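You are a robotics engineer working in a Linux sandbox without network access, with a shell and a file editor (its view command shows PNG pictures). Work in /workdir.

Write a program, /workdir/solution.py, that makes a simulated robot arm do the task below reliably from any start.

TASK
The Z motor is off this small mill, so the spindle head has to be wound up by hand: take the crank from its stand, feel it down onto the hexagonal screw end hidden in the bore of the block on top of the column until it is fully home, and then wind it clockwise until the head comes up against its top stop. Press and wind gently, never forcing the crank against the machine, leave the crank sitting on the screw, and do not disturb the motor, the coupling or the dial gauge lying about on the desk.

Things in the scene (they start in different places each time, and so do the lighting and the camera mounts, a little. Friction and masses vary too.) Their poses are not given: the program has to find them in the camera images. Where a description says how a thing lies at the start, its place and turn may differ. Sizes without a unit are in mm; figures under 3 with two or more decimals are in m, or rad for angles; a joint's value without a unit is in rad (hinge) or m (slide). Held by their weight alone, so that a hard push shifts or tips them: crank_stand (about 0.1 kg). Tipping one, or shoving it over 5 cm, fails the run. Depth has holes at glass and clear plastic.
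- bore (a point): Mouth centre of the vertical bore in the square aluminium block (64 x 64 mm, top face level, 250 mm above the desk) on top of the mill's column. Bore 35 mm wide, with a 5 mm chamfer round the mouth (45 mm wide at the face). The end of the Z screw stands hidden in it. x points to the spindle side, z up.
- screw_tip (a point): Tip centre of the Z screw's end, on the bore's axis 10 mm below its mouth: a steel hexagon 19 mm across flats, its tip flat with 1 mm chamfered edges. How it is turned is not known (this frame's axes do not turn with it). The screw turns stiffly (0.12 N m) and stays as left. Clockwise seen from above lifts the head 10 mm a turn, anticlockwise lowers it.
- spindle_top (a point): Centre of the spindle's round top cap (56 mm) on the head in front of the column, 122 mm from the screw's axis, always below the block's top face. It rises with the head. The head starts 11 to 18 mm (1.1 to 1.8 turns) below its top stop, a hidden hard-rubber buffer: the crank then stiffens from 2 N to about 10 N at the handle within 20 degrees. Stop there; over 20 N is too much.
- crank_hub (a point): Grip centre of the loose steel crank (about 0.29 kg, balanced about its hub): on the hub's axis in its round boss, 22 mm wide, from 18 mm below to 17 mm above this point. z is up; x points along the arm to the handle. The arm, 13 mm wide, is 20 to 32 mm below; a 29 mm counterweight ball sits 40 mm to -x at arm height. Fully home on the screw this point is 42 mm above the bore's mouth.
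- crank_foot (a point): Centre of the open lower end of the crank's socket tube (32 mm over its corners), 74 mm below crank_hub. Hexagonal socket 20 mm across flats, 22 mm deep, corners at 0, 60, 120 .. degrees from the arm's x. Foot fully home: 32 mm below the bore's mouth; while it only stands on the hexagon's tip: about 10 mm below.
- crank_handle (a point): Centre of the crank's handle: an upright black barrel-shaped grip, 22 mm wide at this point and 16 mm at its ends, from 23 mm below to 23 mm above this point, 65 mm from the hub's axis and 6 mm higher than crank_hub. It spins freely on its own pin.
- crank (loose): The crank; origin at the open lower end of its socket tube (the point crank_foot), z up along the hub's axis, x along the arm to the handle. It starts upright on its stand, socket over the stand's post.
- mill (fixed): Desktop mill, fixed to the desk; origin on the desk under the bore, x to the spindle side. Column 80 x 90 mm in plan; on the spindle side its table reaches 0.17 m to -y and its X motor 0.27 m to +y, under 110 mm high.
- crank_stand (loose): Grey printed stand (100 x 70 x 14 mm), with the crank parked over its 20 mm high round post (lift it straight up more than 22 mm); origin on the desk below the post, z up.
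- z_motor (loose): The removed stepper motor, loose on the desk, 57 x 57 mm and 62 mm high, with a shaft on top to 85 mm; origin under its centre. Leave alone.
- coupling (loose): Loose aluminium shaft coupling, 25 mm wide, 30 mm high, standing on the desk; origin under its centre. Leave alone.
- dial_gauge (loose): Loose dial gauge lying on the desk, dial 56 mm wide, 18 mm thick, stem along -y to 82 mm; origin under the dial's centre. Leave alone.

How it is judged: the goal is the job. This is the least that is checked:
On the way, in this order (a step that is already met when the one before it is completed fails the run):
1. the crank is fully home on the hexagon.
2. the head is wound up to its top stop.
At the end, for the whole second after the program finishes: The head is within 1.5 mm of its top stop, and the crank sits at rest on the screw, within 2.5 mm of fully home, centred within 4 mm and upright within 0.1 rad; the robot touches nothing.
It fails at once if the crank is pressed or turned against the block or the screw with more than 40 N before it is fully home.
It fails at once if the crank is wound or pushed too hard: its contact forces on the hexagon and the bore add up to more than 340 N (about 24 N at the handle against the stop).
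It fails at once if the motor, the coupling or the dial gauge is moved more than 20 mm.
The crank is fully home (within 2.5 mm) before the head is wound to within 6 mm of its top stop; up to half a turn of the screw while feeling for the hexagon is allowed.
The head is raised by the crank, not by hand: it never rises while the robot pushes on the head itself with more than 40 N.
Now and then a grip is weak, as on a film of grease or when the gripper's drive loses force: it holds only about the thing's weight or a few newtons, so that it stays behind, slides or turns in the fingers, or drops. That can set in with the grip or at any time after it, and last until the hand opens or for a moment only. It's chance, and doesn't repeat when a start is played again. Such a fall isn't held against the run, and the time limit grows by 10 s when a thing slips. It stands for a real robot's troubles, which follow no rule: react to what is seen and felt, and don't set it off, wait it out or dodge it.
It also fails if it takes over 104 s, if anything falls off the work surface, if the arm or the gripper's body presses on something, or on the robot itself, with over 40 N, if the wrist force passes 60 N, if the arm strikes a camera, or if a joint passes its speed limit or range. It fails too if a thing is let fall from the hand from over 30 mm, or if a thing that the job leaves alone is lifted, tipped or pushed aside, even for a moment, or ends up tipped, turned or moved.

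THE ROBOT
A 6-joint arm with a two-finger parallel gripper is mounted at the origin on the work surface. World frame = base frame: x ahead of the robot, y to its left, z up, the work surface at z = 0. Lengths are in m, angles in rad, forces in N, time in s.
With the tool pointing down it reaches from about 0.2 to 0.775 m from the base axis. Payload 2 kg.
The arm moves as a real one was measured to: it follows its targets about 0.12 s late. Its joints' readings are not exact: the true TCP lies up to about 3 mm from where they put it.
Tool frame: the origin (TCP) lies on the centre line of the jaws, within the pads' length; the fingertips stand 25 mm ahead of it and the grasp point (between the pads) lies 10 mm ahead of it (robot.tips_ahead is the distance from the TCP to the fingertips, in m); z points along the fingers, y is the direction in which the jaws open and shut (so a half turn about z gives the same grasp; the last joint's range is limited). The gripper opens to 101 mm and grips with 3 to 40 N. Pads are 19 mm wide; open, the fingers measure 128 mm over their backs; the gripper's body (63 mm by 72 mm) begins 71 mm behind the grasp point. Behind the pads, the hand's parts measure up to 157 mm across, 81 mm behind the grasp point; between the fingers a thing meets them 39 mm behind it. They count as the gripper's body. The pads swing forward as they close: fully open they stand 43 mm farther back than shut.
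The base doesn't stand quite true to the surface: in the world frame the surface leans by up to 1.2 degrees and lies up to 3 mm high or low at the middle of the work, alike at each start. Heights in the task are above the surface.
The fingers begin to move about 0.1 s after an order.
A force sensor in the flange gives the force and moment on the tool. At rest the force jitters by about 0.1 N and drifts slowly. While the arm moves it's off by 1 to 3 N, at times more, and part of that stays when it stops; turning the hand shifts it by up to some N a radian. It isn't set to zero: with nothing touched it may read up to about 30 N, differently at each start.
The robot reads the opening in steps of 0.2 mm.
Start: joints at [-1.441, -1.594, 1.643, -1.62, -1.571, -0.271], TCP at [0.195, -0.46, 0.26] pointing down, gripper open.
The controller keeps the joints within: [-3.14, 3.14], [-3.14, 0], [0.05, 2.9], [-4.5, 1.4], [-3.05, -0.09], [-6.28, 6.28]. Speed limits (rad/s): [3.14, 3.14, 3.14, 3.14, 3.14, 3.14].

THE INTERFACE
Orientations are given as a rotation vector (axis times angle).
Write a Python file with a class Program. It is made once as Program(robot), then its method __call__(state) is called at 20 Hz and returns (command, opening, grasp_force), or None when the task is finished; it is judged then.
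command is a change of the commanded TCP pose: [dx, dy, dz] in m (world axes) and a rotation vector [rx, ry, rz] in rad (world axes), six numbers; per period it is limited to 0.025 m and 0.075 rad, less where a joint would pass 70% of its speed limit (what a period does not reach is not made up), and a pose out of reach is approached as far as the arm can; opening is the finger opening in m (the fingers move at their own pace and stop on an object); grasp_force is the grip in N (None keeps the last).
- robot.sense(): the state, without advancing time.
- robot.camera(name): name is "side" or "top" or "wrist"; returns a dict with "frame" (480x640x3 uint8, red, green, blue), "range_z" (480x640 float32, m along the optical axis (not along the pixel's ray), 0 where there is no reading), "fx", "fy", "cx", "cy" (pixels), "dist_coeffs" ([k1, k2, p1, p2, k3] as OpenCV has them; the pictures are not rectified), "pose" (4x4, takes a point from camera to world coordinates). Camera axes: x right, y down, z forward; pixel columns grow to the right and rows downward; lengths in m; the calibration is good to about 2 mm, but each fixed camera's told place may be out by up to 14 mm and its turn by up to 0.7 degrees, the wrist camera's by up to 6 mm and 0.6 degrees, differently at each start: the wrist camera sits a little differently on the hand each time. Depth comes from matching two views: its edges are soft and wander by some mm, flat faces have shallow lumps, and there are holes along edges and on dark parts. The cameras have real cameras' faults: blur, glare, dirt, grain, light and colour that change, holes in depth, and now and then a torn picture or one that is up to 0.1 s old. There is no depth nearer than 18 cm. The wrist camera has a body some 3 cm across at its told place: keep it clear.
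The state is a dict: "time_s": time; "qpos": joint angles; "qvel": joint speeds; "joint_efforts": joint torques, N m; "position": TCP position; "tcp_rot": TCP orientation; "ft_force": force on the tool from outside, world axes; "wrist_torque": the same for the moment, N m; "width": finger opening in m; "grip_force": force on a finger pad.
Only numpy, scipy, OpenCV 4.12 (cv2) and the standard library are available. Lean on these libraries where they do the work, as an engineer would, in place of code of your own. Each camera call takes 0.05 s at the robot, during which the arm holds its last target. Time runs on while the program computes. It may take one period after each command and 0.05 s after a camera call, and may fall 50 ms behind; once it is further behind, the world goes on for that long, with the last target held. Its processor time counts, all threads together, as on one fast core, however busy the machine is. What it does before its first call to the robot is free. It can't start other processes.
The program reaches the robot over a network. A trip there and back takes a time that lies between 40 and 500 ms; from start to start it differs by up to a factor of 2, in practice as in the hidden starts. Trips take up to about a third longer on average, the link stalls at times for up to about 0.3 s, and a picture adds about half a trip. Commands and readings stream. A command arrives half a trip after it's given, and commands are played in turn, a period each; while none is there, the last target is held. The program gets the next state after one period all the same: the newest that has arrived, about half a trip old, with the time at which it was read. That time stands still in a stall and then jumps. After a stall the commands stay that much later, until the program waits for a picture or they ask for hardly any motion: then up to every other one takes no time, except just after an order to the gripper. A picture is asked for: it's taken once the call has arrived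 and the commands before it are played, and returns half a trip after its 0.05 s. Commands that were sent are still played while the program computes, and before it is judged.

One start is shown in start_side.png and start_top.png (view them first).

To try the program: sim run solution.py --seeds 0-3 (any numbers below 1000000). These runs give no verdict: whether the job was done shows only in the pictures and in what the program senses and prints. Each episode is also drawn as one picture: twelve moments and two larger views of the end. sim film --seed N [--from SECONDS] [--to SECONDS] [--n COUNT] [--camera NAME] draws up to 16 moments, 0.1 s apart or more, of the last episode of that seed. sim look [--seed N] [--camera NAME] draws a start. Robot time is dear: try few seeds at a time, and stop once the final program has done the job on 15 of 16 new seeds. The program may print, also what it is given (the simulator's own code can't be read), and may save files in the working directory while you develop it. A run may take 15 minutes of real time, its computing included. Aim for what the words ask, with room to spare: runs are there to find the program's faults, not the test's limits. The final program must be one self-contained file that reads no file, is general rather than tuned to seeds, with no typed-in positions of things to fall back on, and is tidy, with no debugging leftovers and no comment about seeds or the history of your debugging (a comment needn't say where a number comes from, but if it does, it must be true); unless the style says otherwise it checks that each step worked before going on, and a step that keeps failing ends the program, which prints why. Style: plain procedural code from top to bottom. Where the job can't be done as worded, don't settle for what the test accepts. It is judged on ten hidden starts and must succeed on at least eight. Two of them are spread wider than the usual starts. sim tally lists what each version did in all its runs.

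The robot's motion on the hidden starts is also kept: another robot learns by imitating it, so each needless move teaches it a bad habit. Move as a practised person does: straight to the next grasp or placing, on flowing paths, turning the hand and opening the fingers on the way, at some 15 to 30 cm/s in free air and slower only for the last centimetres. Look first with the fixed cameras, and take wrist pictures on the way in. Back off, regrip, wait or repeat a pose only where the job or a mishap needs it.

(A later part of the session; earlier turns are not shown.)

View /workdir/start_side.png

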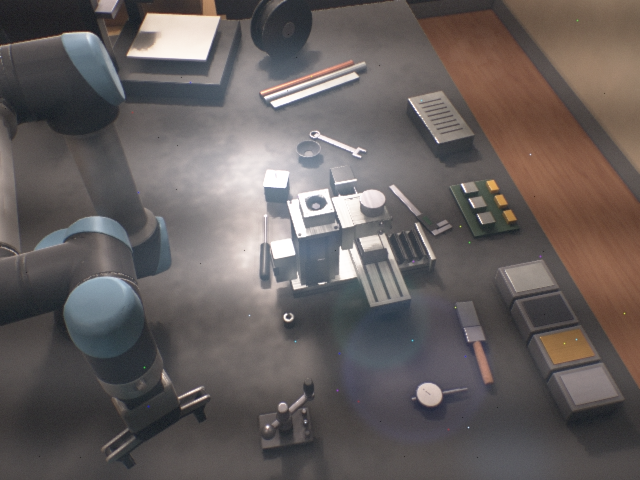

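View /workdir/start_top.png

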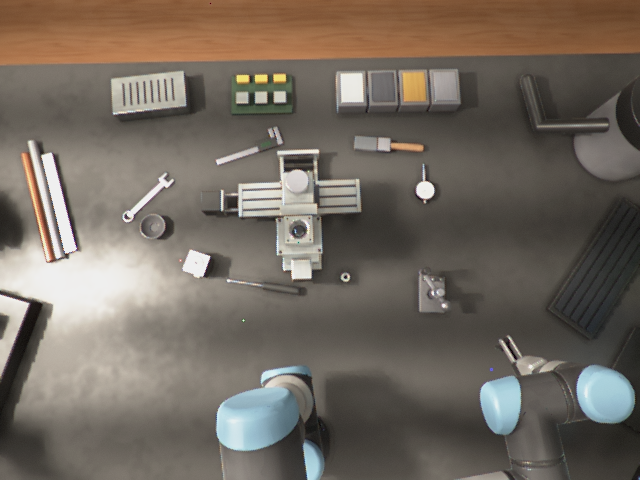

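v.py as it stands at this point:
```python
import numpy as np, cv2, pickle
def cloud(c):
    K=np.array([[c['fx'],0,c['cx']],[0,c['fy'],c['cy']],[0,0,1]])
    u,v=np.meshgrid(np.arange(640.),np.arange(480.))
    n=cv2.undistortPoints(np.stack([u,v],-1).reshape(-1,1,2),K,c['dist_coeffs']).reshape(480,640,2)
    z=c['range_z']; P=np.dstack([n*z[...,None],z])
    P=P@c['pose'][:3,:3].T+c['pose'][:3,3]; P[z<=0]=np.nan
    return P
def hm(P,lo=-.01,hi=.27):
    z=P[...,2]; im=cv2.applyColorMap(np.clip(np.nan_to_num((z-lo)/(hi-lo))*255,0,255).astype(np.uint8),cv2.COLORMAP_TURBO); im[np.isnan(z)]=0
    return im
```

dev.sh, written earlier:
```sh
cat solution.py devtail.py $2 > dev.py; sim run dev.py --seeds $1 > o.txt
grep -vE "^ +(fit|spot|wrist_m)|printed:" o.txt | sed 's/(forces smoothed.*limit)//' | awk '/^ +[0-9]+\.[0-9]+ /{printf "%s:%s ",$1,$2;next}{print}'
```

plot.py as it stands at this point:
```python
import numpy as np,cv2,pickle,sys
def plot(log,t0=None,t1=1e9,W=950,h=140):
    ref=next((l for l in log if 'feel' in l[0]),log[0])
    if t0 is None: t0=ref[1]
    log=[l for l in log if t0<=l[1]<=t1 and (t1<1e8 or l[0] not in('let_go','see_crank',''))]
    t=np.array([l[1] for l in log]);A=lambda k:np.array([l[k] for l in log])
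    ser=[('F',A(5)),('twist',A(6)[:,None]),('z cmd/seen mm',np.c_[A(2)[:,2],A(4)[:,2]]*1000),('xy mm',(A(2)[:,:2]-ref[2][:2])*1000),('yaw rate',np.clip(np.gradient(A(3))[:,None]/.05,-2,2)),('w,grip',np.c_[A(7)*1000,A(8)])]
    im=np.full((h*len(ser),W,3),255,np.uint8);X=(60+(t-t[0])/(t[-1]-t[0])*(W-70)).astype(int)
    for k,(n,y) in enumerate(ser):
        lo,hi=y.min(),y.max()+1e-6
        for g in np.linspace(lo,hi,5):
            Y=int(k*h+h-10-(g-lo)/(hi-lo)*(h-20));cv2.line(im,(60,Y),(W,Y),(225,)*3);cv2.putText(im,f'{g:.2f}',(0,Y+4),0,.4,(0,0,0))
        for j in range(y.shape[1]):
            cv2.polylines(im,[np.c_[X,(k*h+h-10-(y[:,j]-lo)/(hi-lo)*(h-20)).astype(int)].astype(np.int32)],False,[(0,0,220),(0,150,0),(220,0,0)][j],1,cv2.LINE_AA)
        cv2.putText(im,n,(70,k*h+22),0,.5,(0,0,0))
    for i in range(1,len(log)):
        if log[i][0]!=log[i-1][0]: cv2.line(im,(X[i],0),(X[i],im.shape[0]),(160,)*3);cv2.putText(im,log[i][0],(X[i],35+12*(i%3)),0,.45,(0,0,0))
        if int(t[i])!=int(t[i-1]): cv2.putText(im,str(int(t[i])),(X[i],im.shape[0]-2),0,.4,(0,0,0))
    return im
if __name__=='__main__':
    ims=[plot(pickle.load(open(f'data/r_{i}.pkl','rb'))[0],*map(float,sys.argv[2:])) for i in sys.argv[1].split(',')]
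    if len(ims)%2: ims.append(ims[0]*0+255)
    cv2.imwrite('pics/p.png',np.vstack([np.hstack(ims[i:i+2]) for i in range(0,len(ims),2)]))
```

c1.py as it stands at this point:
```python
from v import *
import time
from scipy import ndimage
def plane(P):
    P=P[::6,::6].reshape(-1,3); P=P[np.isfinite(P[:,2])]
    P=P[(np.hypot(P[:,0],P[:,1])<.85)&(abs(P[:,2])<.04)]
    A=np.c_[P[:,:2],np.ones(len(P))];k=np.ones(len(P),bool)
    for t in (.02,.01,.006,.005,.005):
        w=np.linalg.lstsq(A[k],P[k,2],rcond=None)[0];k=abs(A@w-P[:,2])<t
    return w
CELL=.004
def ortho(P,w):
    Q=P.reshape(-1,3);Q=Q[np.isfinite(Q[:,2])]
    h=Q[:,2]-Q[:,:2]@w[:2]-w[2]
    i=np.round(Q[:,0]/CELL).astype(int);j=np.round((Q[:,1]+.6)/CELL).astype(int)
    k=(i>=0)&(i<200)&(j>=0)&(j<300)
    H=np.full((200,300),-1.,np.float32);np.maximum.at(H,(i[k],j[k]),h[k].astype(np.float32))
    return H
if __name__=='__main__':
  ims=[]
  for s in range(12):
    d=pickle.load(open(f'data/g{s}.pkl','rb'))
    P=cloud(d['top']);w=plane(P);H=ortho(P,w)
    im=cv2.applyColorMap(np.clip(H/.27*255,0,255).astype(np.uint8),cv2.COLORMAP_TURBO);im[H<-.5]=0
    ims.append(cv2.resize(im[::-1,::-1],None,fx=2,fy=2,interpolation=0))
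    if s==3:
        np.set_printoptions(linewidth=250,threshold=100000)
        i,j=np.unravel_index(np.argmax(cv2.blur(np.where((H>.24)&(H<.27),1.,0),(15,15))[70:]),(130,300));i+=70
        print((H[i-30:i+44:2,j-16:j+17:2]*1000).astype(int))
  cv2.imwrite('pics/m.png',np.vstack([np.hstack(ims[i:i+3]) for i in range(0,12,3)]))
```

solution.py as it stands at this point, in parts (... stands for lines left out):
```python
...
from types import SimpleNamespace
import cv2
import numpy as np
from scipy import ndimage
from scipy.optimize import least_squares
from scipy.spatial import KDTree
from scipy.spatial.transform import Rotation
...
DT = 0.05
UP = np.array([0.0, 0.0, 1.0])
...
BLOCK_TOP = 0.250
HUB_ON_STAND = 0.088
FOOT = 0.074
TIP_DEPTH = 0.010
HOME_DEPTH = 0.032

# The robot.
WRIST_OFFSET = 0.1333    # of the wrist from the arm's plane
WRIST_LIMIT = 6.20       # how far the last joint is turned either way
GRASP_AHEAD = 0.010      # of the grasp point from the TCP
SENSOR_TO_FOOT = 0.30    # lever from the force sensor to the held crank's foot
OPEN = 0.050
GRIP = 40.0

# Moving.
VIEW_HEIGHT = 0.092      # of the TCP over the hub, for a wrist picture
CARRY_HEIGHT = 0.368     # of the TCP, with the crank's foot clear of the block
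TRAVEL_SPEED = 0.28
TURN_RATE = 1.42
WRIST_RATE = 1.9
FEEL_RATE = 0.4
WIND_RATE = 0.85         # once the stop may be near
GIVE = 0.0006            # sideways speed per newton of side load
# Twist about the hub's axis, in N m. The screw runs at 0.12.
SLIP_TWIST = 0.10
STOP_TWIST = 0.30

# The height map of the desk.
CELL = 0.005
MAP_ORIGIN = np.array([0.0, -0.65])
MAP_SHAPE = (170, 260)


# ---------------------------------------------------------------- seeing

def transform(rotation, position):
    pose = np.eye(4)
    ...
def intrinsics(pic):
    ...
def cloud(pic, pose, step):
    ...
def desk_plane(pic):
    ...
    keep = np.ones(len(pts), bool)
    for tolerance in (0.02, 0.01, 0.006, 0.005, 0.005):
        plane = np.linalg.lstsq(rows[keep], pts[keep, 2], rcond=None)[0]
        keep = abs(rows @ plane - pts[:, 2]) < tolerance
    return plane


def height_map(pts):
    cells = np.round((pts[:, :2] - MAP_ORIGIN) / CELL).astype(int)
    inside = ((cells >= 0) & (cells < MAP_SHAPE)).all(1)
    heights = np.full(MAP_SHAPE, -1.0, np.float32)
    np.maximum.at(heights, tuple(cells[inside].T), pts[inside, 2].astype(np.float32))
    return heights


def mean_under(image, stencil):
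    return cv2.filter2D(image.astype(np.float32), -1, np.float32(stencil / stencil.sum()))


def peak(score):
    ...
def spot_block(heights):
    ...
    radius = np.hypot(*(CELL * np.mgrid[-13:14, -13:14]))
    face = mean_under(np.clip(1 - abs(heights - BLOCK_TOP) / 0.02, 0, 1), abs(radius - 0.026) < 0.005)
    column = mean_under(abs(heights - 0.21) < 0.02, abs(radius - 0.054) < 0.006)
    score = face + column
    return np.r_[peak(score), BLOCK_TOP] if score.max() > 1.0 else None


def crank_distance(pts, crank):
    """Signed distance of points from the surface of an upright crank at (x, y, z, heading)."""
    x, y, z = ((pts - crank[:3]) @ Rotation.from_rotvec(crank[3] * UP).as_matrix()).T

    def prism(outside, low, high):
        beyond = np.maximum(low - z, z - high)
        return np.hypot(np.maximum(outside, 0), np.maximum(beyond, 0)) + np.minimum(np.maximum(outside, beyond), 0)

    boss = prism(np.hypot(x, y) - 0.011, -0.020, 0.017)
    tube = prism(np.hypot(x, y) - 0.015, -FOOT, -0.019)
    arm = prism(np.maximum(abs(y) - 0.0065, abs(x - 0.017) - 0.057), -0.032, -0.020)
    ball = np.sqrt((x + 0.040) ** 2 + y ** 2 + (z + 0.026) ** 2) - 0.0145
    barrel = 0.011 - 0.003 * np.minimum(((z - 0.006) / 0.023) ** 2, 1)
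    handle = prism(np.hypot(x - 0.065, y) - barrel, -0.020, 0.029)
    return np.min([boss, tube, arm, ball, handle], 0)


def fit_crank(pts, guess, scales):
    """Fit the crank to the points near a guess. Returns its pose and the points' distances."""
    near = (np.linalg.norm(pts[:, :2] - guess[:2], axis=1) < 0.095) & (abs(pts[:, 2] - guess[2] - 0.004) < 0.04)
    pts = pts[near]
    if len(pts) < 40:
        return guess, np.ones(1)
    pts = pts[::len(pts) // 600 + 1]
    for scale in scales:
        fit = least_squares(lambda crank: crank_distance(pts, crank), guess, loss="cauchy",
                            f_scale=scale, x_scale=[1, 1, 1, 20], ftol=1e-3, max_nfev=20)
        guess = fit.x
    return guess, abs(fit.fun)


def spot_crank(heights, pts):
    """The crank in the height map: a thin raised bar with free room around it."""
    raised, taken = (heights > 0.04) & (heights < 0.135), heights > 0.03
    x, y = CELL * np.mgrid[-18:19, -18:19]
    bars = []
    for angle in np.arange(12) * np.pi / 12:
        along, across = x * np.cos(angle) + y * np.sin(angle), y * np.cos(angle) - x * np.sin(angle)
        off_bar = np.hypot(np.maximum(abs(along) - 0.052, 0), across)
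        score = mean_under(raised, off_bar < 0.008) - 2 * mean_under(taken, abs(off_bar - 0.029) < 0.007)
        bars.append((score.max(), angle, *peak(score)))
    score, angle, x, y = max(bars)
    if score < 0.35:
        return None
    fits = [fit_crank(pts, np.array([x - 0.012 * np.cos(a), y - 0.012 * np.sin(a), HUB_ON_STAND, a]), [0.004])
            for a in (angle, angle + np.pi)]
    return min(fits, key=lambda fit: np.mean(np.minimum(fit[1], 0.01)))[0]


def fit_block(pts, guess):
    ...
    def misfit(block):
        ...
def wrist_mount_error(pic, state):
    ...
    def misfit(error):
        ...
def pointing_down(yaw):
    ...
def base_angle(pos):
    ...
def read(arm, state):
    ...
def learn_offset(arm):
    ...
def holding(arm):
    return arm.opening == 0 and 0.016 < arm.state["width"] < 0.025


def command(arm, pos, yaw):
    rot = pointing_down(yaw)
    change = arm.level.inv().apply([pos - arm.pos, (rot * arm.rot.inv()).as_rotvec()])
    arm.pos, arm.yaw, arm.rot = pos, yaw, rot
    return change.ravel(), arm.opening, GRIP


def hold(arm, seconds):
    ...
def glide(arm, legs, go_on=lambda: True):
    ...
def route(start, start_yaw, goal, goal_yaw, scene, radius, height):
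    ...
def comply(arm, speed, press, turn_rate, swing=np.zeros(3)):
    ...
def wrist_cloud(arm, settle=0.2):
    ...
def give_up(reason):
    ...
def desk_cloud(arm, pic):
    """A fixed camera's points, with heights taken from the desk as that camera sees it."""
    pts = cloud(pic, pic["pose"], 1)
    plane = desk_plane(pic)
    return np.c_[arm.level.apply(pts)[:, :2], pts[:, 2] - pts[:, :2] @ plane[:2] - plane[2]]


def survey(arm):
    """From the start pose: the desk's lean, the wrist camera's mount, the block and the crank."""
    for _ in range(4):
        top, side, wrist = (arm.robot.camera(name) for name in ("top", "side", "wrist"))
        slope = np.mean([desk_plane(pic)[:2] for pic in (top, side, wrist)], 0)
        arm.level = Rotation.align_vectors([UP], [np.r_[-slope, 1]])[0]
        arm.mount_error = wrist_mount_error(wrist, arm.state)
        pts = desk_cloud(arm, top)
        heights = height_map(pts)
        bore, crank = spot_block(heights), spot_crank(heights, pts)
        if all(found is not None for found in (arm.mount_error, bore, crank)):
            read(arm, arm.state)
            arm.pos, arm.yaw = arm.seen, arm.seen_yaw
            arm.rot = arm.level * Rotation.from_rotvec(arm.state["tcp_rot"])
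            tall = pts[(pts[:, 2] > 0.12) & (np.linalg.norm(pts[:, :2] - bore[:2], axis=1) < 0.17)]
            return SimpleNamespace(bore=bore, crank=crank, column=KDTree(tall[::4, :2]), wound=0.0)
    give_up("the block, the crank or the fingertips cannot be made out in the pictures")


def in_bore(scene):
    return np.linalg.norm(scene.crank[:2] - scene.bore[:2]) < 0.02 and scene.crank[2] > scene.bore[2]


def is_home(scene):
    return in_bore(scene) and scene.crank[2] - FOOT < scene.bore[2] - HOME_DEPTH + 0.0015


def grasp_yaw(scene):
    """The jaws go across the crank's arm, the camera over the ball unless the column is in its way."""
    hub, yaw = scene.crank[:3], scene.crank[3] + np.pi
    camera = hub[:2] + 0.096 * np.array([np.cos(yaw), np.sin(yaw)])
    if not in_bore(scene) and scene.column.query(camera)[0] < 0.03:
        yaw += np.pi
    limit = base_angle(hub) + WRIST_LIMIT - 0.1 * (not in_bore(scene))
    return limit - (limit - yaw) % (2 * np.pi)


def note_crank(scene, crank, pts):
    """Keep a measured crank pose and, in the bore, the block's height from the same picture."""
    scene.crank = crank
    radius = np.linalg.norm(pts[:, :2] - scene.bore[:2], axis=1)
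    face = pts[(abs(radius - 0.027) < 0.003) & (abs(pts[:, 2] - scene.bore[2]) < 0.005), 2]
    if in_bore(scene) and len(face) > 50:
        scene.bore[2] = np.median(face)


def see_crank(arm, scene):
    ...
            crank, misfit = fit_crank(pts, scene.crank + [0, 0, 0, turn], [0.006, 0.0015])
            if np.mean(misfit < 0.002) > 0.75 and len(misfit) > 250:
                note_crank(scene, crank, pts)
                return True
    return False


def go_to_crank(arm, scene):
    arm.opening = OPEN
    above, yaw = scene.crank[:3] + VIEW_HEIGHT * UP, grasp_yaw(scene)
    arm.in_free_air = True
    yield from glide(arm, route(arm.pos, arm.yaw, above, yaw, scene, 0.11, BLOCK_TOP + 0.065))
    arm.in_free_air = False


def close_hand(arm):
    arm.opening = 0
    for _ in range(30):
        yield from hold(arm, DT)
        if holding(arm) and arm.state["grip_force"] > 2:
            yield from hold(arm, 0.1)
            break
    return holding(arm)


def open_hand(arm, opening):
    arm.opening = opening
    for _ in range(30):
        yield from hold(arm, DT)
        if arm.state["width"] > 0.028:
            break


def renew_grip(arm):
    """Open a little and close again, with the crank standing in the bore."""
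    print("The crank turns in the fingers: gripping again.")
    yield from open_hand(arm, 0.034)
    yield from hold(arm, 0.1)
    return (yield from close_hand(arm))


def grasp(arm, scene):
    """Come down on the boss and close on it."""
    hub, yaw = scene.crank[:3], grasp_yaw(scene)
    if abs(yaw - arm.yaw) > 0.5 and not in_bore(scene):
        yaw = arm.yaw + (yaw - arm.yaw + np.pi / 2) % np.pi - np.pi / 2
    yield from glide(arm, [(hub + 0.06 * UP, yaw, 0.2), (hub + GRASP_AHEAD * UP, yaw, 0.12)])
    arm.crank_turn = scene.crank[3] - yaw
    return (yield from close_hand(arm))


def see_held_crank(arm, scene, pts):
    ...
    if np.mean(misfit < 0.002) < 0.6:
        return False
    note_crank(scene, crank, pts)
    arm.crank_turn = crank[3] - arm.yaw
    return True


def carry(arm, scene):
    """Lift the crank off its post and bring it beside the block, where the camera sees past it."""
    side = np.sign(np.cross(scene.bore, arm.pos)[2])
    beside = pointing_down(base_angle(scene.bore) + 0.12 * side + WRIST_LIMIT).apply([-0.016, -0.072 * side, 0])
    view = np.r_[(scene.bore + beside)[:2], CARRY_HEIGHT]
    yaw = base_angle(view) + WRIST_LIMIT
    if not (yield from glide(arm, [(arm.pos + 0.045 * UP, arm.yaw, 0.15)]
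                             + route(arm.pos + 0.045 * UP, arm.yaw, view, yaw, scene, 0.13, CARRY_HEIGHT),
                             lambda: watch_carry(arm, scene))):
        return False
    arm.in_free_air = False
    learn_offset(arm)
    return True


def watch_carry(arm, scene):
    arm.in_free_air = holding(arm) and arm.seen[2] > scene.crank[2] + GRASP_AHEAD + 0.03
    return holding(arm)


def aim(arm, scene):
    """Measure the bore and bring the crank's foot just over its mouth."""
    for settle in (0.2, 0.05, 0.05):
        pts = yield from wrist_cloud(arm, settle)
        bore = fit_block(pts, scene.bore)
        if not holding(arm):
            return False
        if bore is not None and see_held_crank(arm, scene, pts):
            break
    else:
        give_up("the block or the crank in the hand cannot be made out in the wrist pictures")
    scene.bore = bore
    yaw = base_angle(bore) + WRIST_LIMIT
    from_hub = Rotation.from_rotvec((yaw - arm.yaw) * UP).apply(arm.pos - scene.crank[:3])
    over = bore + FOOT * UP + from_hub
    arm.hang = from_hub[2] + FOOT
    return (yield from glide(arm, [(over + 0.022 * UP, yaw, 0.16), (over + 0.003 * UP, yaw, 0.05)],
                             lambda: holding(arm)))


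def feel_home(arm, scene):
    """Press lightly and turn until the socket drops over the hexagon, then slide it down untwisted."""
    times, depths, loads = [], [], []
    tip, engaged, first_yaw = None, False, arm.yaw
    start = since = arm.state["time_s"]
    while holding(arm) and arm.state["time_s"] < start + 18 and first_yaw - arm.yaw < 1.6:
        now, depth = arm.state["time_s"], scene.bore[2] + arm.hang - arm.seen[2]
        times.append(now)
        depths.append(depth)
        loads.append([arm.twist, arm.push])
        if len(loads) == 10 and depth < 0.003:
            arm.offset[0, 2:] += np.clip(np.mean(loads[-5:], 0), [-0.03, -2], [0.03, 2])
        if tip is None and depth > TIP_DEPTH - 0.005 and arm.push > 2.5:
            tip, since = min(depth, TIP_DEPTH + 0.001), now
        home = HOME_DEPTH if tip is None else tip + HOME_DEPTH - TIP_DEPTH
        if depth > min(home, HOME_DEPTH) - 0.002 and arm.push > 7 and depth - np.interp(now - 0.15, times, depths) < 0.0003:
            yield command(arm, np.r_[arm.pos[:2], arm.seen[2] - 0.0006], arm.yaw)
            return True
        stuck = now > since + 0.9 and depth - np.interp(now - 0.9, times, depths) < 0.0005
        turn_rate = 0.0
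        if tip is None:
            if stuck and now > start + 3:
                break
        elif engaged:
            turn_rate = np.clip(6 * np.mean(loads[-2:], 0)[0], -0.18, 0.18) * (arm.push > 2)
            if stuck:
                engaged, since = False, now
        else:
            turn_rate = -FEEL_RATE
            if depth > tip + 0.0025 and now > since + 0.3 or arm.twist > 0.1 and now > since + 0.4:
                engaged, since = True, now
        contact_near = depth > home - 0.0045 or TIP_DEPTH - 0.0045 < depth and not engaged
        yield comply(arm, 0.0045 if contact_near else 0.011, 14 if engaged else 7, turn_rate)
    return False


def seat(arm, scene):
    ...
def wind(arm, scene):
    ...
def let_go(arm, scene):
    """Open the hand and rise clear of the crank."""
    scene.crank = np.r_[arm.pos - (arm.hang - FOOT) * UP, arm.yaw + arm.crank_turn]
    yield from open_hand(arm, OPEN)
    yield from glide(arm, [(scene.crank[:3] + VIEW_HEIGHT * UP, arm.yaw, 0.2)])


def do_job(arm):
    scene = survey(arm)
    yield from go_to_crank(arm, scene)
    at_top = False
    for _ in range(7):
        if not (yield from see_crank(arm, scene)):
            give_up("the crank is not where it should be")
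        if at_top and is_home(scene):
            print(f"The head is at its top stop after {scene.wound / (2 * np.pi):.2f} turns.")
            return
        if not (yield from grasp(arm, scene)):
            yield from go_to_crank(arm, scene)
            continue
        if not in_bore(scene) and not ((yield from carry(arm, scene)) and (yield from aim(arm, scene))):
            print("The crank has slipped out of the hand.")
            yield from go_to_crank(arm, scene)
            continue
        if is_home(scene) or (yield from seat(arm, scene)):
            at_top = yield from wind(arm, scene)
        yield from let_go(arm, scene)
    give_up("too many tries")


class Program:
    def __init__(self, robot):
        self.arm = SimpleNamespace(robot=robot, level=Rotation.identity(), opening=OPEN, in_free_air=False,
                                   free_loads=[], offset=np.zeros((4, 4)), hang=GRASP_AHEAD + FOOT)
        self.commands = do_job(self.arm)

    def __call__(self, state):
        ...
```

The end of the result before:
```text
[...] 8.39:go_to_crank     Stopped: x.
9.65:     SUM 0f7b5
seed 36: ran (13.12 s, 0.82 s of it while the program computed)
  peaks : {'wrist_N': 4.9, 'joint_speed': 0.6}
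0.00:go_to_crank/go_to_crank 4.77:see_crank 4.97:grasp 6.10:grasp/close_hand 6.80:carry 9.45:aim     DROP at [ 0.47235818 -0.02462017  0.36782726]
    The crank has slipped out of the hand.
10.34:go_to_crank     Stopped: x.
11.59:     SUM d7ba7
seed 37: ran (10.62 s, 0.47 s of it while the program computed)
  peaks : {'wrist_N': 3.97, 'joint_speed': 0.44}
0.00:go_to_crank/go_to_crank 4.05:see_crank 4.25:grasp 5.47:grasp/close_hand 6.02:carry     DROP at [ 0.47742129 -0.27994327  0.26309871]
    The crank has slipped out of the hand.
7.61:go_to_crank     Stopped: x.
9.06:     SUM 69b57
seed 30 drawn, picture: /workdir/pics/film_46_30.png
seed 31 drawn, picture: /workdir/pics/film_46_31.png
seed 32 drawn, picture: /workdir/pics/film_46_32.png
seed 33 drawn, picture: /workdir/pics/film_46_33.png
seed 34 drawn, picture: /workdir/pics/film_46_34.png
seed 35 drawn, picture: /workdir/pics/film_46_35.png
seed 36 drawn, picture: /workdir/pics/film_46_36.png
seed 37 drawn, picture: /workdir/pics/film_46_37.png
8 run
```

```bash
cd /workdir; python3 - <<'E'
from v import *
ims=[]
for s,i in zip(range(30,38),'aad02 ed081 d1757 4dadf 8cda6 d7ba7 0f7b5 69b57'.replace('d7ba7 0f7b5','0f7b5 d7ba7').split()):
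    log,pics=pickle.load(open(f'data/r_{i}.pkl','rb'));c=pics[-1][1]
    f=cv2.imread(f'pics/film_46_{s}.png')[675:]
    ims.append(np.hstack([cv2.resize(x,(320,240),interpolation=cv2.INTER_AREA) for x in (c['frame'][...,::-1],hm(cloud(c),0,.1),f[:,600:])]))
cv2.imwrite('pics/m.png',np.vstack([np.hstack(ims[i:i+2]) for i in range(0,8,2)]))
E
```

View /workdir/pics/m.png

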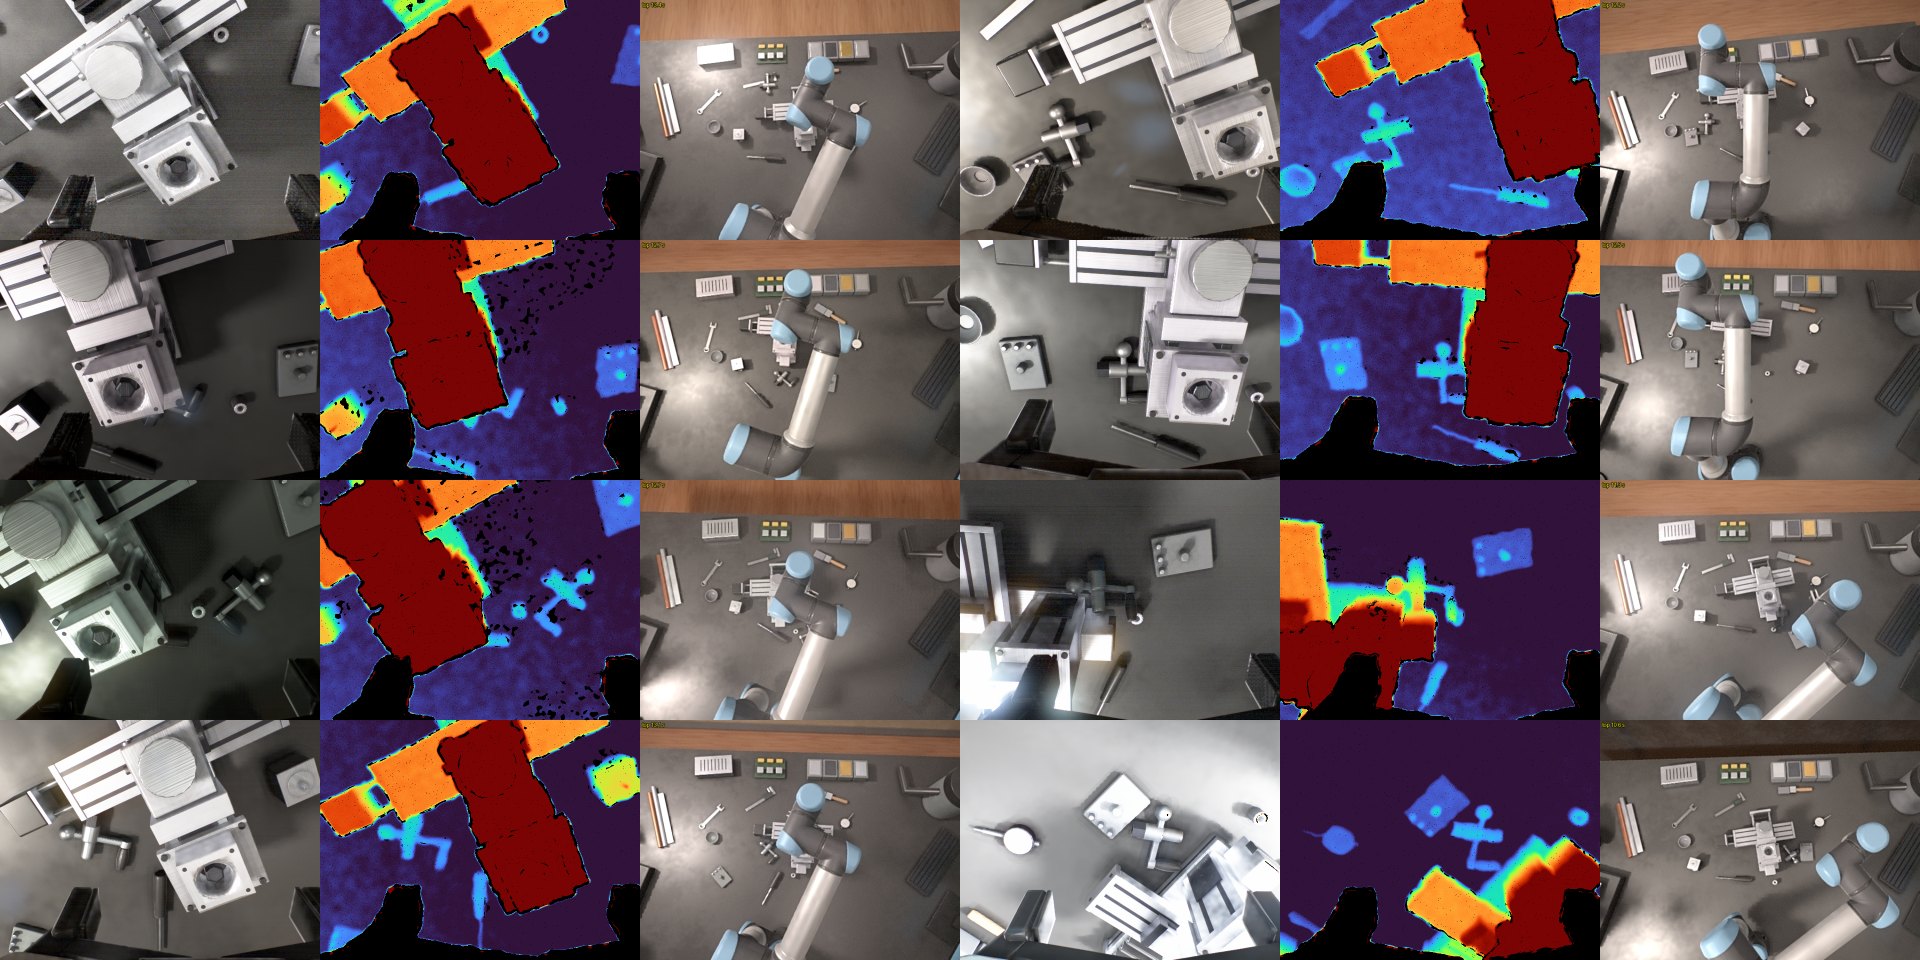

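```bash
cd /workdir; cp solution.py v1.py; python3 - <<'E'
p=open('solution.py').read()
def rep(a,b):
    global p
    assert p.count(a)==1,a
    p=p.replace(a,b)
def between(a,b,new):
    global p
    i=p.index(a);j=p.index(b,i);p=p[:i]+new+p[j:]
rep('''def crank_distance(pts, crank):
    """Signed distance of points from the surface of an upright crank at (x, y, z, heading)."""
    x, y, z = ((pts - crank[:3]) @ Rotation.from_rotvec(crank[3] * UP).as_matrix()).T
''','''def crank_distance(pts, hub, turn):
    """Signed distance of points from the surface of a crank placed by its hub and a rotation vector."""
    x, y, z = ((pts - hub) @ cv2.Rodrigues(turn)[0]).T
''')
rep('"""Fit the crank to the points near a guess. Returns its pose and the points\' distances."""','"""Fit an upright crank (x, y, z, heading) near a guess. Returns it and the points\' distances."""')
rep("lambda crank: crank_distance(pts, crank), guess","lambda crank: crank_distance(pts, crank[:3], crank[3] * UP), guess")
rep('''def spot_crank(''','''def fit_fallen_crank(pts):
    """Fit a crank in any pose to points. Returns its hub and rotation vector, or None."""
    if len(pts) < 200:
        return None
    few = pts[::len(pts) // 200]
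    turns = Rotation.random(400, random_state=0)
    starts = np.c_[np.median(few, 0) - 0.008 * UP - turns.apply([0.008, 0, -0.022]), turns.as_rotvec()]

    def misfit(pose, pts=few):
        return crank_distance(pts, pose[:3], pose[3:])

    def refine(pose, scale, pts):
        return least_squares(misfit, pose, args=(pts,), loss="cauchy", f_scale=scale,
                             x_scale=[1, 1, 1, 20, 20, 20], ftol=1e-3, max_nfev=20)

    starts = sorted(starts, key=lambda pose: np.minimum(abs(misfit(pose)), 0.015).sum())[:12]
    best = min((refine(pose, 0.004, few) for pose in starts), key=lambda fit: fit.cost)
    best = refine(best.x, 0.002, pts)
    return (best.x[:3], best.x[3:]) if np.mean(abs(best.fun) < 0.003) > 0.6 else None


def spot_crank(''')
rep('''def height_map(pts):
    cells = np.round((pts[:, :2] - MAP_ORIGIN) / CELL).astype(int)
    inside = ((cells >= 0) & (cells < MAP_SHAPE)).all(1)
    heights = np.full(MAP_SHAPE, -1.0, np.float32)
    np.maximum.at(heights, tuple(cells[inside].T), pts[inside, 2].astype(np.float32))
    return heights
''','''def map_cells(pts):
    cells = np.round((pts[:, :2] - MAP_ORIGIN) / CELL).astype(int)
    return tuple(np.clip(cells, 0, np.array(MAP_SHAPE) - 1).T)


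def height_map(pts):
    """The highest point over each cell, or -1. What lies beyond the map gathers in its border."""
    heights = np.full(MAP_SHAPE, -1.0, np.float32)
    np.maximum.at(heights, map_cells(pts), pts[:, 2].astype(np.float32))
    return heights
''')
rep("MAP_SHAPE = (170, 260)","MAP_SHAPE = (175, 260)")
rep("GRIP = 40.0\n","""FIRM_GRIP = 40.0         # the boss slips in it at about 0.6 N m, which caps the winding
LIGHT_GRIP = 4.0         # lets the crank pivot between the pads
# Room the hand needs, as boxes: from this height over the TCP up, from x, to x, half width in y.
HAND_BOXES = [(-0.018, -0.013, 0.013, 0.037), (0.010, -0.022, 0.022, 0.066),
              (0.055, -0.042, 0.042, 0.066), (0.125, -0.050, 0.118, 0.050)]
""")
rep("CARRY_HEIGHT = ","CLEAR_HEIGHT = 0.315     # of the TCP, with the fingertips clear of the block\nCARRY_HEIGHT = ")
rep("arm.opening, GRIP","arm.opening, arm.grip")
rep("0.016 < arm.state[\"width\"] < 0.025","0.016 < arm.state[\"width\"] < 0.034")
between("def survey","def in_bore",'''def survey(arm):
    """From the start pose: the desk's lean, the wrist camera's mount, the block and the crank."""
    for _ in range(4):
        top, side, wrist = (arm.robot.camera(name) for name in ("top", "side", "wrist"))
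        slope = np.mean([desk_plane(pic)[:2] for pic in (top, side, wrist)], 0)
        arm.level = Rotation.align_vectors([UP], [np.r_[-slope, 1]])[0]
        arm.mount_error = wrist_mount_error(wrist, arm.state)
        pts = desk_cloud(arm, top)
        heights = height_map(pts)
        bore, crank = spot_block(heights), spot_crank(heights, pts)
        if all(found is not None for found in (arm.mount_error, bore, crank)):
            break
    else:
        give_up("the block, the crank or the fingertips cannot be made out in the pictures")
    read(arm, arm.state)
    arm.pos, arm.yaw = arm.seen, arm.seen_yaw
    arm.rot = arm.level * Rotation.from_rotvec(arm.state["tcp_rot"])
    on_crank = np.linalg.norm(pts[:, :2] - crank[:2], axis=1) < 0.085
    pts[on_crank, 2] = np.minimum(pts[on_crank, 2], 0.014)
    tall = pts[(pts[:, 2] > 0.12) & (np.linalg.norm(pts[:, :2] - bore[:2], axis=1) < 0.17)]
    return SimpleNamespace(bore=bore, crank=crank, column=KDTree(tall[::4, :2]), background=pts,
                           shift=np.zeros(3), wound=0.0)


''')
between("def grasp_yaw","def note_crank",'''def nearest_yaw(arm, pos, yaw, period, wind_left=0.0):
    """Of the yaws that repeat with a period, the nearest that the wrist can take with some winding left."""
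    yaws = yaw % period + period * np.arange(-4, 5)
    wrist = base_angle(pos) - yaws
    return min(yaws[(wrist >= -WRIST_LIMIT) & (wrist <= WRIST_LIMIT - wind_left)], key=lambda y: abs(y - arm.yaw))


def grasp_yaw(arm, scene):
    """The jaws go across the crank's arm, the camera over the ball unless the column is in its way."""
    hub, yaw = scene.crank[:3], scene.crank[3] + np.pi
    if in_bore(scene):
        return nearest_yaw(arm, hub, yaw, np.pi, np.clip(12.0 - scene.wound, 1.5, 9.0))
    if scene.column.query(hub[:2] + 0.096 * np.array([np.cos(yaw), np.sin(yaw)]))[0] < 0.035:
        yaw += np.pi
    return nearest_yaw(arm, hub, yaw, 2 * np.pi, WRIST_LIMIT - 0.1)


''')
between("def go_to_crank","def close_hand",'''def travel(arm, scene, goal, yaw):
    """Take the empty hand somewhere, over the column if that is in the way."""
    arm.in_free_air = True
    yield from glide(arm, route(arm.pos, arm.yaw, goal, yaw, scene, 0.11, CLEAR_HEIGHT))
    arm.in_free_air = False


def go_to_crank(arm, scene):
    arm.opening = OPEN
    yield from travel(arm, scene, scene.crank[:3] + VIEW_HEIGHT * UP, grasp_yaw(arm, scene))


''')
between("def close_hand","def renew_grip",'''def close_hand(arm, grip=FIRM_GRIP):
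    arm.opening, arm.grip = 0, grip
    for _ in range(30):
        yield from hold(arm, DT)
        if holding(arm) and arm.state["grip_force"] > 2:
            yield from hold(arm, 0.1)
            break
    return holding(arm)


def open_hand(arm, opening):
    arm.opening, clear = opening, min(arm.state["width"] + 0.007, opening - 0.002)
    for _ in range(30):
        yield from hold(arm, DT)
        if arm.state["width"] > clear:
            break


''')
rep("""    hub, yaw = scene.crank[:3], grasp_yaw(scene)
    if abs(yaw - arm.yaw) > 0.5 and not in_bore(scene):
        yaw = arm.yaw + (yaw - arm.yaw + np.pi / 2) % np.pi - np.pi / 2
""","""    hub = scene.crank[:3]
    yaw = grasp_yaw(arm, scene) if in_bore(scene) else nearest_yaw(arm, hub, scene.crank[3], np.pi)
""")
between("def carry","def feel_home",'''def carry(arm, scene):
    """Lift the crank and bring it beside the block, where the camera sees past it."""
    side = np.sign(np.cross(scene.bore, arm.pos)[2])
    beside = pointing_down(base_angle(scene.bore) + 0.12 * side + WRIST_LIMIT).apply([-0.016, -0.072 * side, 0])
    view = np.r_[(scene.bore + beside)[:2], CARRY_HEIGHT]
    lifted = arm.pos + 0.045 * UP

    def still_held():
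        arm.in_free_air = holding(arm) and arm.seen[2] > lifted[2] - 0.015
        return holding(arm)

    legs = route(lifted, arm.yaw, view, base_angle(view) + WRIST_LIMIT, scene, 0.13, CARRY_HEIGHT)
    yield from glide(arm, [(lifted, arm.yaw, 0.15)] + legs, still_held)
    arm.in_free_air = False
    return holding(arm)


def aim(arm, scene):
    """Measure the bore and the held crank, and bring the foot just over the mouth."""
    learn_offset(arm)
    bore = None
    for _ in range(5):
        pts = yield from wrist_cloud(arm)
        if not holding(arm):
            return False
        if bore is None:
            bore = fit_block(pts, scene.bore)
        if bore is None or not see_held_crank(arm, scene, pts):
            continue
        scene.bore = bore
        yaw = base_angle(bore) + WRIST_LIMIT
        from_hub = Rotation.from_rotvec((yaw - arm.yaw) * UP).apply(arm.pos - scene.crank[:3])
        over = bore + FOOT * UP + from_hub
        arm.hang = from_hub[2] + FOOT
        legs = [(over + 0.022 * UP, yaw, 0.16)] if np.linalg.norm((over - arm.pos)[:2]) > 0.005 else []
        grip = arm.state["grip_force"]
        # A jump in the grip force means that the crank has slid and must be measured again.
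        if (yield from glide(arm, legs + [(over + 0.003 * UP, yaw, 0.05)],
                             lambda: abs(arm.state["grip_force"] - grip) < 2)):
            return True
        if not holding(arm):
            return False
    give_up("the block or the crank in the hand cannot be made out in the wrist pictures")


''')
between("def do_job","class Program",'''# ---------------------------------------------------------------- a dropped crank

def spot_fallen_crank(arm, scene):
    """Where the top camera shows something low that was not there at the start, or None."""
    before = cv2.dilate(height_map(scene.background), np.ones((3, 3)))
    now = height_map(desk_cloud(arm, arm.robot.camera("top")))
    by_robot = cv2.dilate(np.uint8((now > 0.14) & (now > before + 0.05)), np.ones((9, 9))) > 0
    new = (now > np.maximum(before, 0) + 0.007) & (now < 0.14) & ~by_robot
    score = ndimage.gaussian_filter(np.float32(new), 0.025 / CELL)
    score[:round(0.22 / CELL), round(0.45 / CELL):round(0.85 / CELL)] = 0    # the robot's own base
    return peak(score) + scene.shift[:2] if score.max() > 0.12 else None


def find_fallen_crank(arm, scene):
    """Look for the crank. Returns its hub, its rotation vector and the points of the things around it."""
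    arm.opening = 0.1
    background = cv2.dilate(height_map(scene.background + scene.shift), np.ones((5, 5)))
    aside = np.arctan2(scene.bore[1], scene.bore[0]) + 0.7 * np.sign(np.cross(scene.bore, arm.pos)[2])
    for bearing in (aside, aside, 2 * np.arctan2(scene.bore[1], scene.bore[0]) - aside, None):
        yield from hold(arm, 0.2)
        spot = spot_fallen_crank(arm, scene)
        if spot is not None and np.linalg.norm(spot) < 0.76:
            away = spot - scene.column.data[scene.column.query(spot)[1]]
            view = np.r_[spot, CLEAR_HEIGHT]
            yield from travel(arm, scene, view, nearest_yaw(arm, view, np.arctan2(away[1], away[0]), 2 * np.pi))
            pts = yield from wrist_cloud(arm)
            new = pts[:, 2] > np.maximum(background[map_cells(pts)], scene.shift[2]) + 0.007
            found = fit_fallen_crank(pts[new & (np.linalg.norm(pts[:, :2] - spot, axis=1) < 0.09) & (pts[:, 2] < 0.2)])
            if found is not None:
                others = pts[(crank_distance(pts, *found) > 0.01) & (pts[:, 2] < CLEAR_HEIGHT - 0.06)]
                tall = scene.background[(scene.background[:, 2] > 0.1) & (scene.background[:, 2] < 0.27)]
                return *found, np.vstack([others, tall + scene.shift])
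        if bearing is not None:
            view = np.array([0.42 * np.cos(bearing), 0.42 * np.sin(bearing), CLEAR_HEIGHT])
            yield from travel(arm, scene, view, nearest_yaw(arm, view, arm.yaw, np.pi / 2))
    give_up("the dropped crank cannot be found within reach")


def hand_fits(others, pos, yaw):
    x, y, z = Rotation.from_rotvec(-yaw * UP).apply(others - pos).T
    return all(np.sum((z > low) & (x > back) & (x < front) & (abs(y) < half)) < 12
               for low, back, front, half in HAND_BOXES)


def stand_up(arm, scene, hub, axis):
    """Swing the lightly held boss over the foot, so that the crank pivots up onto it."""
    hinge = np.cross(axis, UP) / np.linalg.norm(np.cross(axis, UP))
    edge = hub - FOOT * axis + 0.014 * np.cross(axis, hinge)
    boss, tips_over = hub + 0.004 * axis, arm.pos - hub - 0.004 * axis
    shares = np.linspace(0.1, 1, 10)
    arc = [edge + Rotation.from_rotvec(share * np.arccos(axis[2]) * hinge).apply(boss - edge) * (1 - 0.06 * share)
           for share in shares]
    yield from glide(arm, [(point + tips_over, arm.yaw, 0.07) for point in arc], lambda: holding(arm))
    yield from hold(arm, 0.2)
    return np.r_[arc[-1][:2], scene.shift[2] + FOOT]


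def move_into_the_clear(arm, scene, hub):
    """Lay the firmly held crank on the nearest wide patch of bare desk."""
    bare = abs(cv2.dilate(height_map(scene.background + scene.shift), np.ones((2, 2))) - scene.shift[2]) < 0.009
    room = CELL * ndimage.distance_transform_edt(cv2.medianBlur(np.uint8(bare), 3))
    places = MAP_ORIGIN + CELL * np.argwhere(room > min(0.09, 0.9 * room.max()))
    places = places[(abs(np.linalg.norm(places, axis=1) - 0.48) < 0.17) & (scene.column.query(places)[0] > 0.14)]
    if len(places) == 0:
        give_up("there is no room to lay the crank down")
    place = places[np.argmin(np.linalg.norm(places - hub[:2], axis=1))]
    lifted, over = arm.pos + 0.11 * UP, np.r_[place, scene.shift[2] + 0.14]
    yaw = nearest_yaw(arm, over, arm.yaw, np.pi / 2)
    legs = route(lifted, arm.yaw, over, yaw, scene, 0.11, CARRY_HEIGHT)
    if (yield from glide(arm, [(lifted, arm.yaw, 0.12), *legs, (over - 0.06 * UP, yaw, 0.15)], lambda: holding(arm))):
        yield from hold(arm, 0.3)
        free = arm.push
        while holding(arm) and arm.push < free + 2.5 and arm.pos[2] > scene.shift[2] + 0.027:
            yield command(arm, arm.pos - 0.015 * DT * UP, arm.yaw)


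def set_crank_upright(arm, scene):
    """Find the dropped crank and stand it on its foot."""
    for _ in range(3):
        hub, turn, others = yield from find_fallen_crank(arm, scene)
        heading, _, axis = Rotation.from_rotvec(turn).as_matrix().T
        if axis[2] > 0.97:
            scene.crank = np.r_[hub, np.arctan2(heading[1], heading[0])]
            return
        grips = []
        for along in (0.004, -0.055):    # the boss, or else the socket tube
            pos = hub + along * axis + GRASP_AHEAD * UP
            pos[2] = max(pos[2], scene.shift[2] + 0.028)
            yaws = [nearest_yaw(arm, pos, np.arctan2(axis[1], axis[0]) + flip, 2 * np.pi) for flip in (0, np.pi)]
            grips += [(along, pos, yaw) for yaw in sorted(yaws, key=lambda y: abs(y - arm.yaw))
                      if hand_fits(others, pos, yaw)]
        if not grips:
            give_up("the dropped crank lies where the hand cannot get at it")
        along, pos, yaw = grips[0]
        foot = hub - FOOT * axis
        in_place = (along > 0 and foot[2] < scene.shift[2] + 0.022 and abs(heading[2]) < 0.35
                    and scene.column.query(foot[:2])[0] > 0.08 and hand_fits(others, foot + 0.07 * UP, yaw))
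        arm.opening = 0.042
        yield from glide(arm, [(np.r_[pos[:2], CLEAR_HEIGHT - 0.02], yaw, TRAVEL_SPEED),
                               (pos + 0.04 * UP, yaw, 0.22), (pos, yaw, 0.06)])
        standing = None
        if (yield from close_hand(arm, LIGHT_GRIP if in_place else FIRM_GRIP)):
            if in_place:
                standing = yield from stand_up(arm, scene, hub, axis)
            else:
                yield from move_into_the_clear(arm, scene, hub)
        yield from open_hand(arm, 0.04)
        yield from glide(arm, [(arm.pos + (VIEW_HEIGHT - GRASP_AHEAD) * UP, arm.yaw, 0.2)])
        if standing is not None:
            scene.crank = np.r_[standing, np.arctan2(heading[1], heading[0])]
            return
    give_up("the dropped crank cannot be set upright")


# ---------------------------------------------------------------- from start to end

def do_job(arm):
    scene = survey(arm)
    spotted = np.r_[scene.crank[:2], HUB_ON_STAND]
    yield from go_to_crank(arm, scene)
    if not (yield from see_crank(arm, scene)):
        give_up("the wrist camera does not show the crank on its stand")
    scene.shift = scene.crank[:3] - spotted
    scene.bore += scene.shift
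    for _ in range(7):
        at_top = fallen = False
        if not (yield from grasp(arm, scene)):
            print("The fingers missed the boss.")
            yield from let_go(arm, scene)
        elif in_bore(scene) or ((yield from carry(arm, scene)) and (yield from aim(arm, scene))):
            if is_home(scene) or (yield from seat(arm, scene)):
                at_top = yield from wind(arm, scene)
            yield from let_go(arm, scene)
        else:
            print("The crank has slipped out of the hand.")
            fallen = arm.seen[2] > scene.crank[2] + 0.16 or np.linalg.norm((arm.seen - scene.crank[:3])[:2]) > 0.03
            if not fallen:
                yield from go_to_crank(arm, scene)
        for _ in range(3):
            if not fallen and (yield from see_crank(arm, scene)):
                break
            yield from set_crank_upright(arm, scene)
            yield from go_to_crank(arm, scene)
            fallen = False
        else:
            give_up("the crank does not stay upright")
        if at_top and is_home(scene):
            print(f"The head is at its top stop after {scene.wound / (2 * np.pi):.2f} turns.")
            return
    give_up("the grip keeps failing")


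''')
rep("opening=OPEN, in_free_air=False,\n                                   free_loads","opening=OPEN, grip=FIRM_GRIP,\n                                   in_free_air=False, free_loads")
rep("""    arm.crank_turn = scene.crank[3] - yaw
""","""    arm.crank_turn, arm.hang = scene.crank[3] - yaw, GRASP_AHEAD + FOOT
""")
rep(", hang=GRASP_AHEAD + FOOT)",")")
open('solution.py','w').write(p)
E
cat >> devtail.py <<'E'
_ff=fit_fallen_crank
def fit_fallen_crank(pts):
    r=_ff(pts);print('  FALLEN',len(pts),None if r is None else (r[0].round(3),Rotation.from_rotvec(r[1]).as_matrix()[:,[0,2]].T.round(2).tolist(),np.mean(abs(crank_distance(pts,*r))<.003).round(2)));return r
_sf=spot_fallen_crank
def spot_fallen_crank(a,s):
    r=_sf(a,s);print('  SPOT',r);return r
E
sh dev.sh 31,34,36,37 droptest.py
```

```text
seed 31: ran (73.9 s, 2.15 s of it while the program computed)
  peaks : {'wrist_N': 9.68, 'joint_speed': 0.53}
0.00:go_to_crank/travel 5.03:see_crank 5.22:grasp 6.47:grasp/close_hand 7.07:carry     DROP at [0.56535825 0.16423793 0.36119336]
    The crank has slipped out of the hand.
10.27:set_crank_upright/find_fallen_crank       SPOT [0.51821349 0.26171524]
10.46:set_crank_upright/find_fallen_crank/travel 14.45:set_crank_upright/find_fallen_crank       FALLEN 2094 (array([0.575, 0.257, 0.02 ]), [[-1.0, 0.07, 0.05], [0.07, 1.0, 0.05]], np.float64(0.85))
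14.64:set_crank_upright 17.46:set_crank_upright/close_hand 17.96:set_crank_upright/stand_up 20.27:set_crank_upright/open_hand 20.57:set_crank_upright 21.41:go_to_crank/travel 25.16:see_crank 25.74:set_crank_upright/find_fallen_crank       SPOT [-0.01678651 -0.58828476]
26.32:set_crank_upright/find_fallen_crank/travel 30.88:set_crank_upright/find_fallen_crank       FALLEN 0 None
31.07:set_crank_upright/find_fallen_crank/travel 35.03:set_crank_upright/find_fallen_crank       SPOT [0.56821349 0.21671524]
35.24:set_crank_upright/find_fallen_crank/travel 37.72:set_crank_upright/find_fallen_crank       FALLEN 2147 (array([0.564, 0.244, 0.017]), [[-0.98, -0.17, -0.07], [-0.17, 0.99, 0.01]], np.float64(0.98))
37.92:set_crank_upright 40.61:set_crank_upright/close_hand 41.11:set_crank_upright/stand_up 43.46:set_crank_upright/open_hand 43.76:set_crank_upright 44.61:go_to_crank/travel 46.16:see_crank 46.37:grasp 47.59:grasp/close_hand 48.19:carry 53.09:aim 55.02:seat/feel_home 60.37:seat       HUB over mouth 41.1 off 0.4 cap None
60.42:wind 70.85:let_go/open_hand 71.15:let_go 72.00:see_crank       HUB over mouth 41.5 off 1.2 cap -1.5
    The head is at its top stop after 1.66 turns.
72.20:     SUM ed081 seat push 7.1 side 1.5 | wind twist med 0.17 max 0.54 side 2.6 push 10.8 q6 4.34
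seed 34: ran (61.66 s, 1.72 s of it while the program computed)
  peaks : {'wrist_N': 23.2, 'joint_speed': 0.45}
0.00:go_to_crank/travel 5.46:see_crank 5.66:grasp 6.86:grasp/close_hand 7.41:carry     DROP at [ 0.44819159 -0.00594015  0.368     ]
9.52:aim 11.22:seat 11.27:let_go/open_hand 11.76:let_go 12.61:see_crank 13.07:set_crank_upright/find_fallen_crank       SPOT [ 0.48879132 -0.24436368]
13.53:set_crank_upright/find_fallen_crank/travel 15.21:set_crank_upright/find_fallen_crank       FALLEN 210 (array([ 0.483, -0.289,  0.021]), [[-0.82, 0.57, -0.07], [-0.53, -0.8, -0.27]], np.float64(0.93))
15.53:set_crank_upright 18.52:set_crank_upright/close_hand 18.92:set_crank_upright/move_into_the_clear 19.17:set_crank_upright/open_hand 19.47:set_crank_upright 20.32:set_crank_upright/find_fallen_crank       SPOT [ 0.31879132 -0.12436368]
20.52:set_crank_upright/find_fallen_crank/travel 22.23:set_crank_upright/find_fallen_crank       FALLEN 1475 (array([ 0.369, -0.164,  0.012]), [[-0.82, 0.58, -0.05], [-0.58, -0.82, -0.02]], np.float64(0.98))
22.43:set_crank_upright 25.18:set_crank_upright/close_hand 25.68:set_crank_upright/stand_up 28.03:set_crank_upright/open_hand 28.33:set_crank_upright 29.18:go_to_crank/travel 32.93:see_crank 33.13:grasp 34.38:grasp/close_hand 34.93:carry 40.08:aim 41.73:seat/feel_home 46.99:seat       HUB over mouth 41.6 off 1.1 cap -20.2
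47.04:wind 58.39:let_go/open_hand 58.74:let_go 59.59:see_crank       HUB over mouth 41.7 off 1.2 cap -2.8
    The head is at its top stop after 1.78 turns.
59.79:     SUM 8cda6 seat push 10.7 side 2.8 | wind twist med 0.17 max 0.59 side 3.7 push 15.2 q6 5.42
seed 36: ran (29.38 s, 1.57 s of it while the program computed)
  peaks : {'wrist_N': 4.43, 'joint_speed': 0.6}
0.00:go_to_crank/travel 5.09:see_crank 5.26:grasp 6.59:grasp/close_hand 7.14:carry 9.79:aim     DROP at [ 0.47388426 -0.02788587  0.36780909]
    The crank has slipped out of the hand.
10.82:go_to_crank/travel 13.61:see_crank 14.05:set_crank_upright/find_fallen_crank       SPOT [ 0.00121493 -0.58319015]
14.49:set_crank_upright/find_fallen_crank/travel 17.87:set_crank_upright/find_fallen_crank       FALLEN 0 None
18.06:set_crank_upright/find_fallen_crank/travel 21.76:set_crank_upright/find_fallen_crank       SPOT [0.48121493 0.07180985]
21.77:set_crank_upright/find_fallen_crank/travel 24.57:set_crank_upright/find_fallen_crank       FALLEN 2255 (array([0.474, 0.109, 0.017]), [[-1.0, -0.01, -0.05], [-0.01, 1.0, 0.01]], np.float64(0.88))
24.77:set_crank_upright 27.49:set_crank_upright/close_hand     Stopped: there is no room to lay the crank down.
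27.99:     SUM d7ba7
seed 37: ran (63.53 s, 2.25 s of it while the program computed)
  peaks : {'wrist_N': 21.31, 'joint_speed': 0.45}
0.00:go_to_crank/travel 4.72:see_crank 4.93:grasp 6.12:grasp/close_hand 6.67:carry     DROP at [ 0.47628804 -0.28001201  0.26620181]
    The crank has slipped out of the hand.
8.63:set_crank_upright/find_fallen_crank       SPOT [ 0.50853933 -0.17253875]
8.82:set_crank_upright/find_fallen_crank/travel 10.13:set_crank_upright/find_fallen_crank       FALLEN 1470 (array([ 0.464, -0.165,  0.016]), [[0.98, 0.17, -0.07], [-0.17, 0.99, -0.0]], np.float64(0.99))
10.34:set_crank_upright 13.16:set_crank_upright/close_hand 13.56:set_crank_upright/move_into_the_clear 21.11:set_crank_upright/open_hand 21.41:set_crank_upright 22.26:set_crank_upright/find_fallen_crank       SPOT [-0.01646067 -0.39253875]
22.46:set_crank_upright/find_fallen_crank/travel 24.82:set_crank_upright/find_fallen_crank       FALLEN 0 None
25.02:set_crank_upright/find_fallen_crank/travel 26.73:set_crank_upright/find_fallen_crank       SPOT [ 0.35353933 -0.35253875]
26.92:set_crank_upright/find_fallen_crank/travel 28.05:set_crank_upright/find_fallen_crank       FALLEN 1919 (array([ 0.345, -0.321,  0.016]), [[0.99, 0.16, -0.06], [-0.16, 0.99, 0.0]], np.float64(0.97))
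28.25:set_crank_upright 31.03:set_crank_upright/close_hand 31.53:set_crank_upright/stand_up 33.89:set_crank_upright/open_hand 34.18:set_crank_upright 35.04:go_to_crank/travel 36.58:see_crank 36.79:grasp 37.98:grasp/close_hand 38.54:carry 40.74:aim 42.47:seat/feel_home 48.62:seat       HUB over mouth 41.6 off 1.4 cap -20.6
48.66:wind 60.37:let_go/open_hand 60.67:let_go 61.52:see_crank       HUB over mouth 41.5 off 1.8 cap None
    The head is at its top stop after 1.83 turns.
61.72:     SUM 69b57 seat push 10.8 side 3.2 | wind twist med 0.19 max 0.59 side 4.3 push 15.3 q6 6.10
seed 31 drawn, picture: /workdir/pics/film_50_31.png
seed 34 drawn, picture: /workdir/pics/film_50_34.png
seed 36 drawn, picture: /workdir/pics/film_50_36.png
seed 37 drawn, picture: /workdir/pics/film_50_37.png
4 run
```

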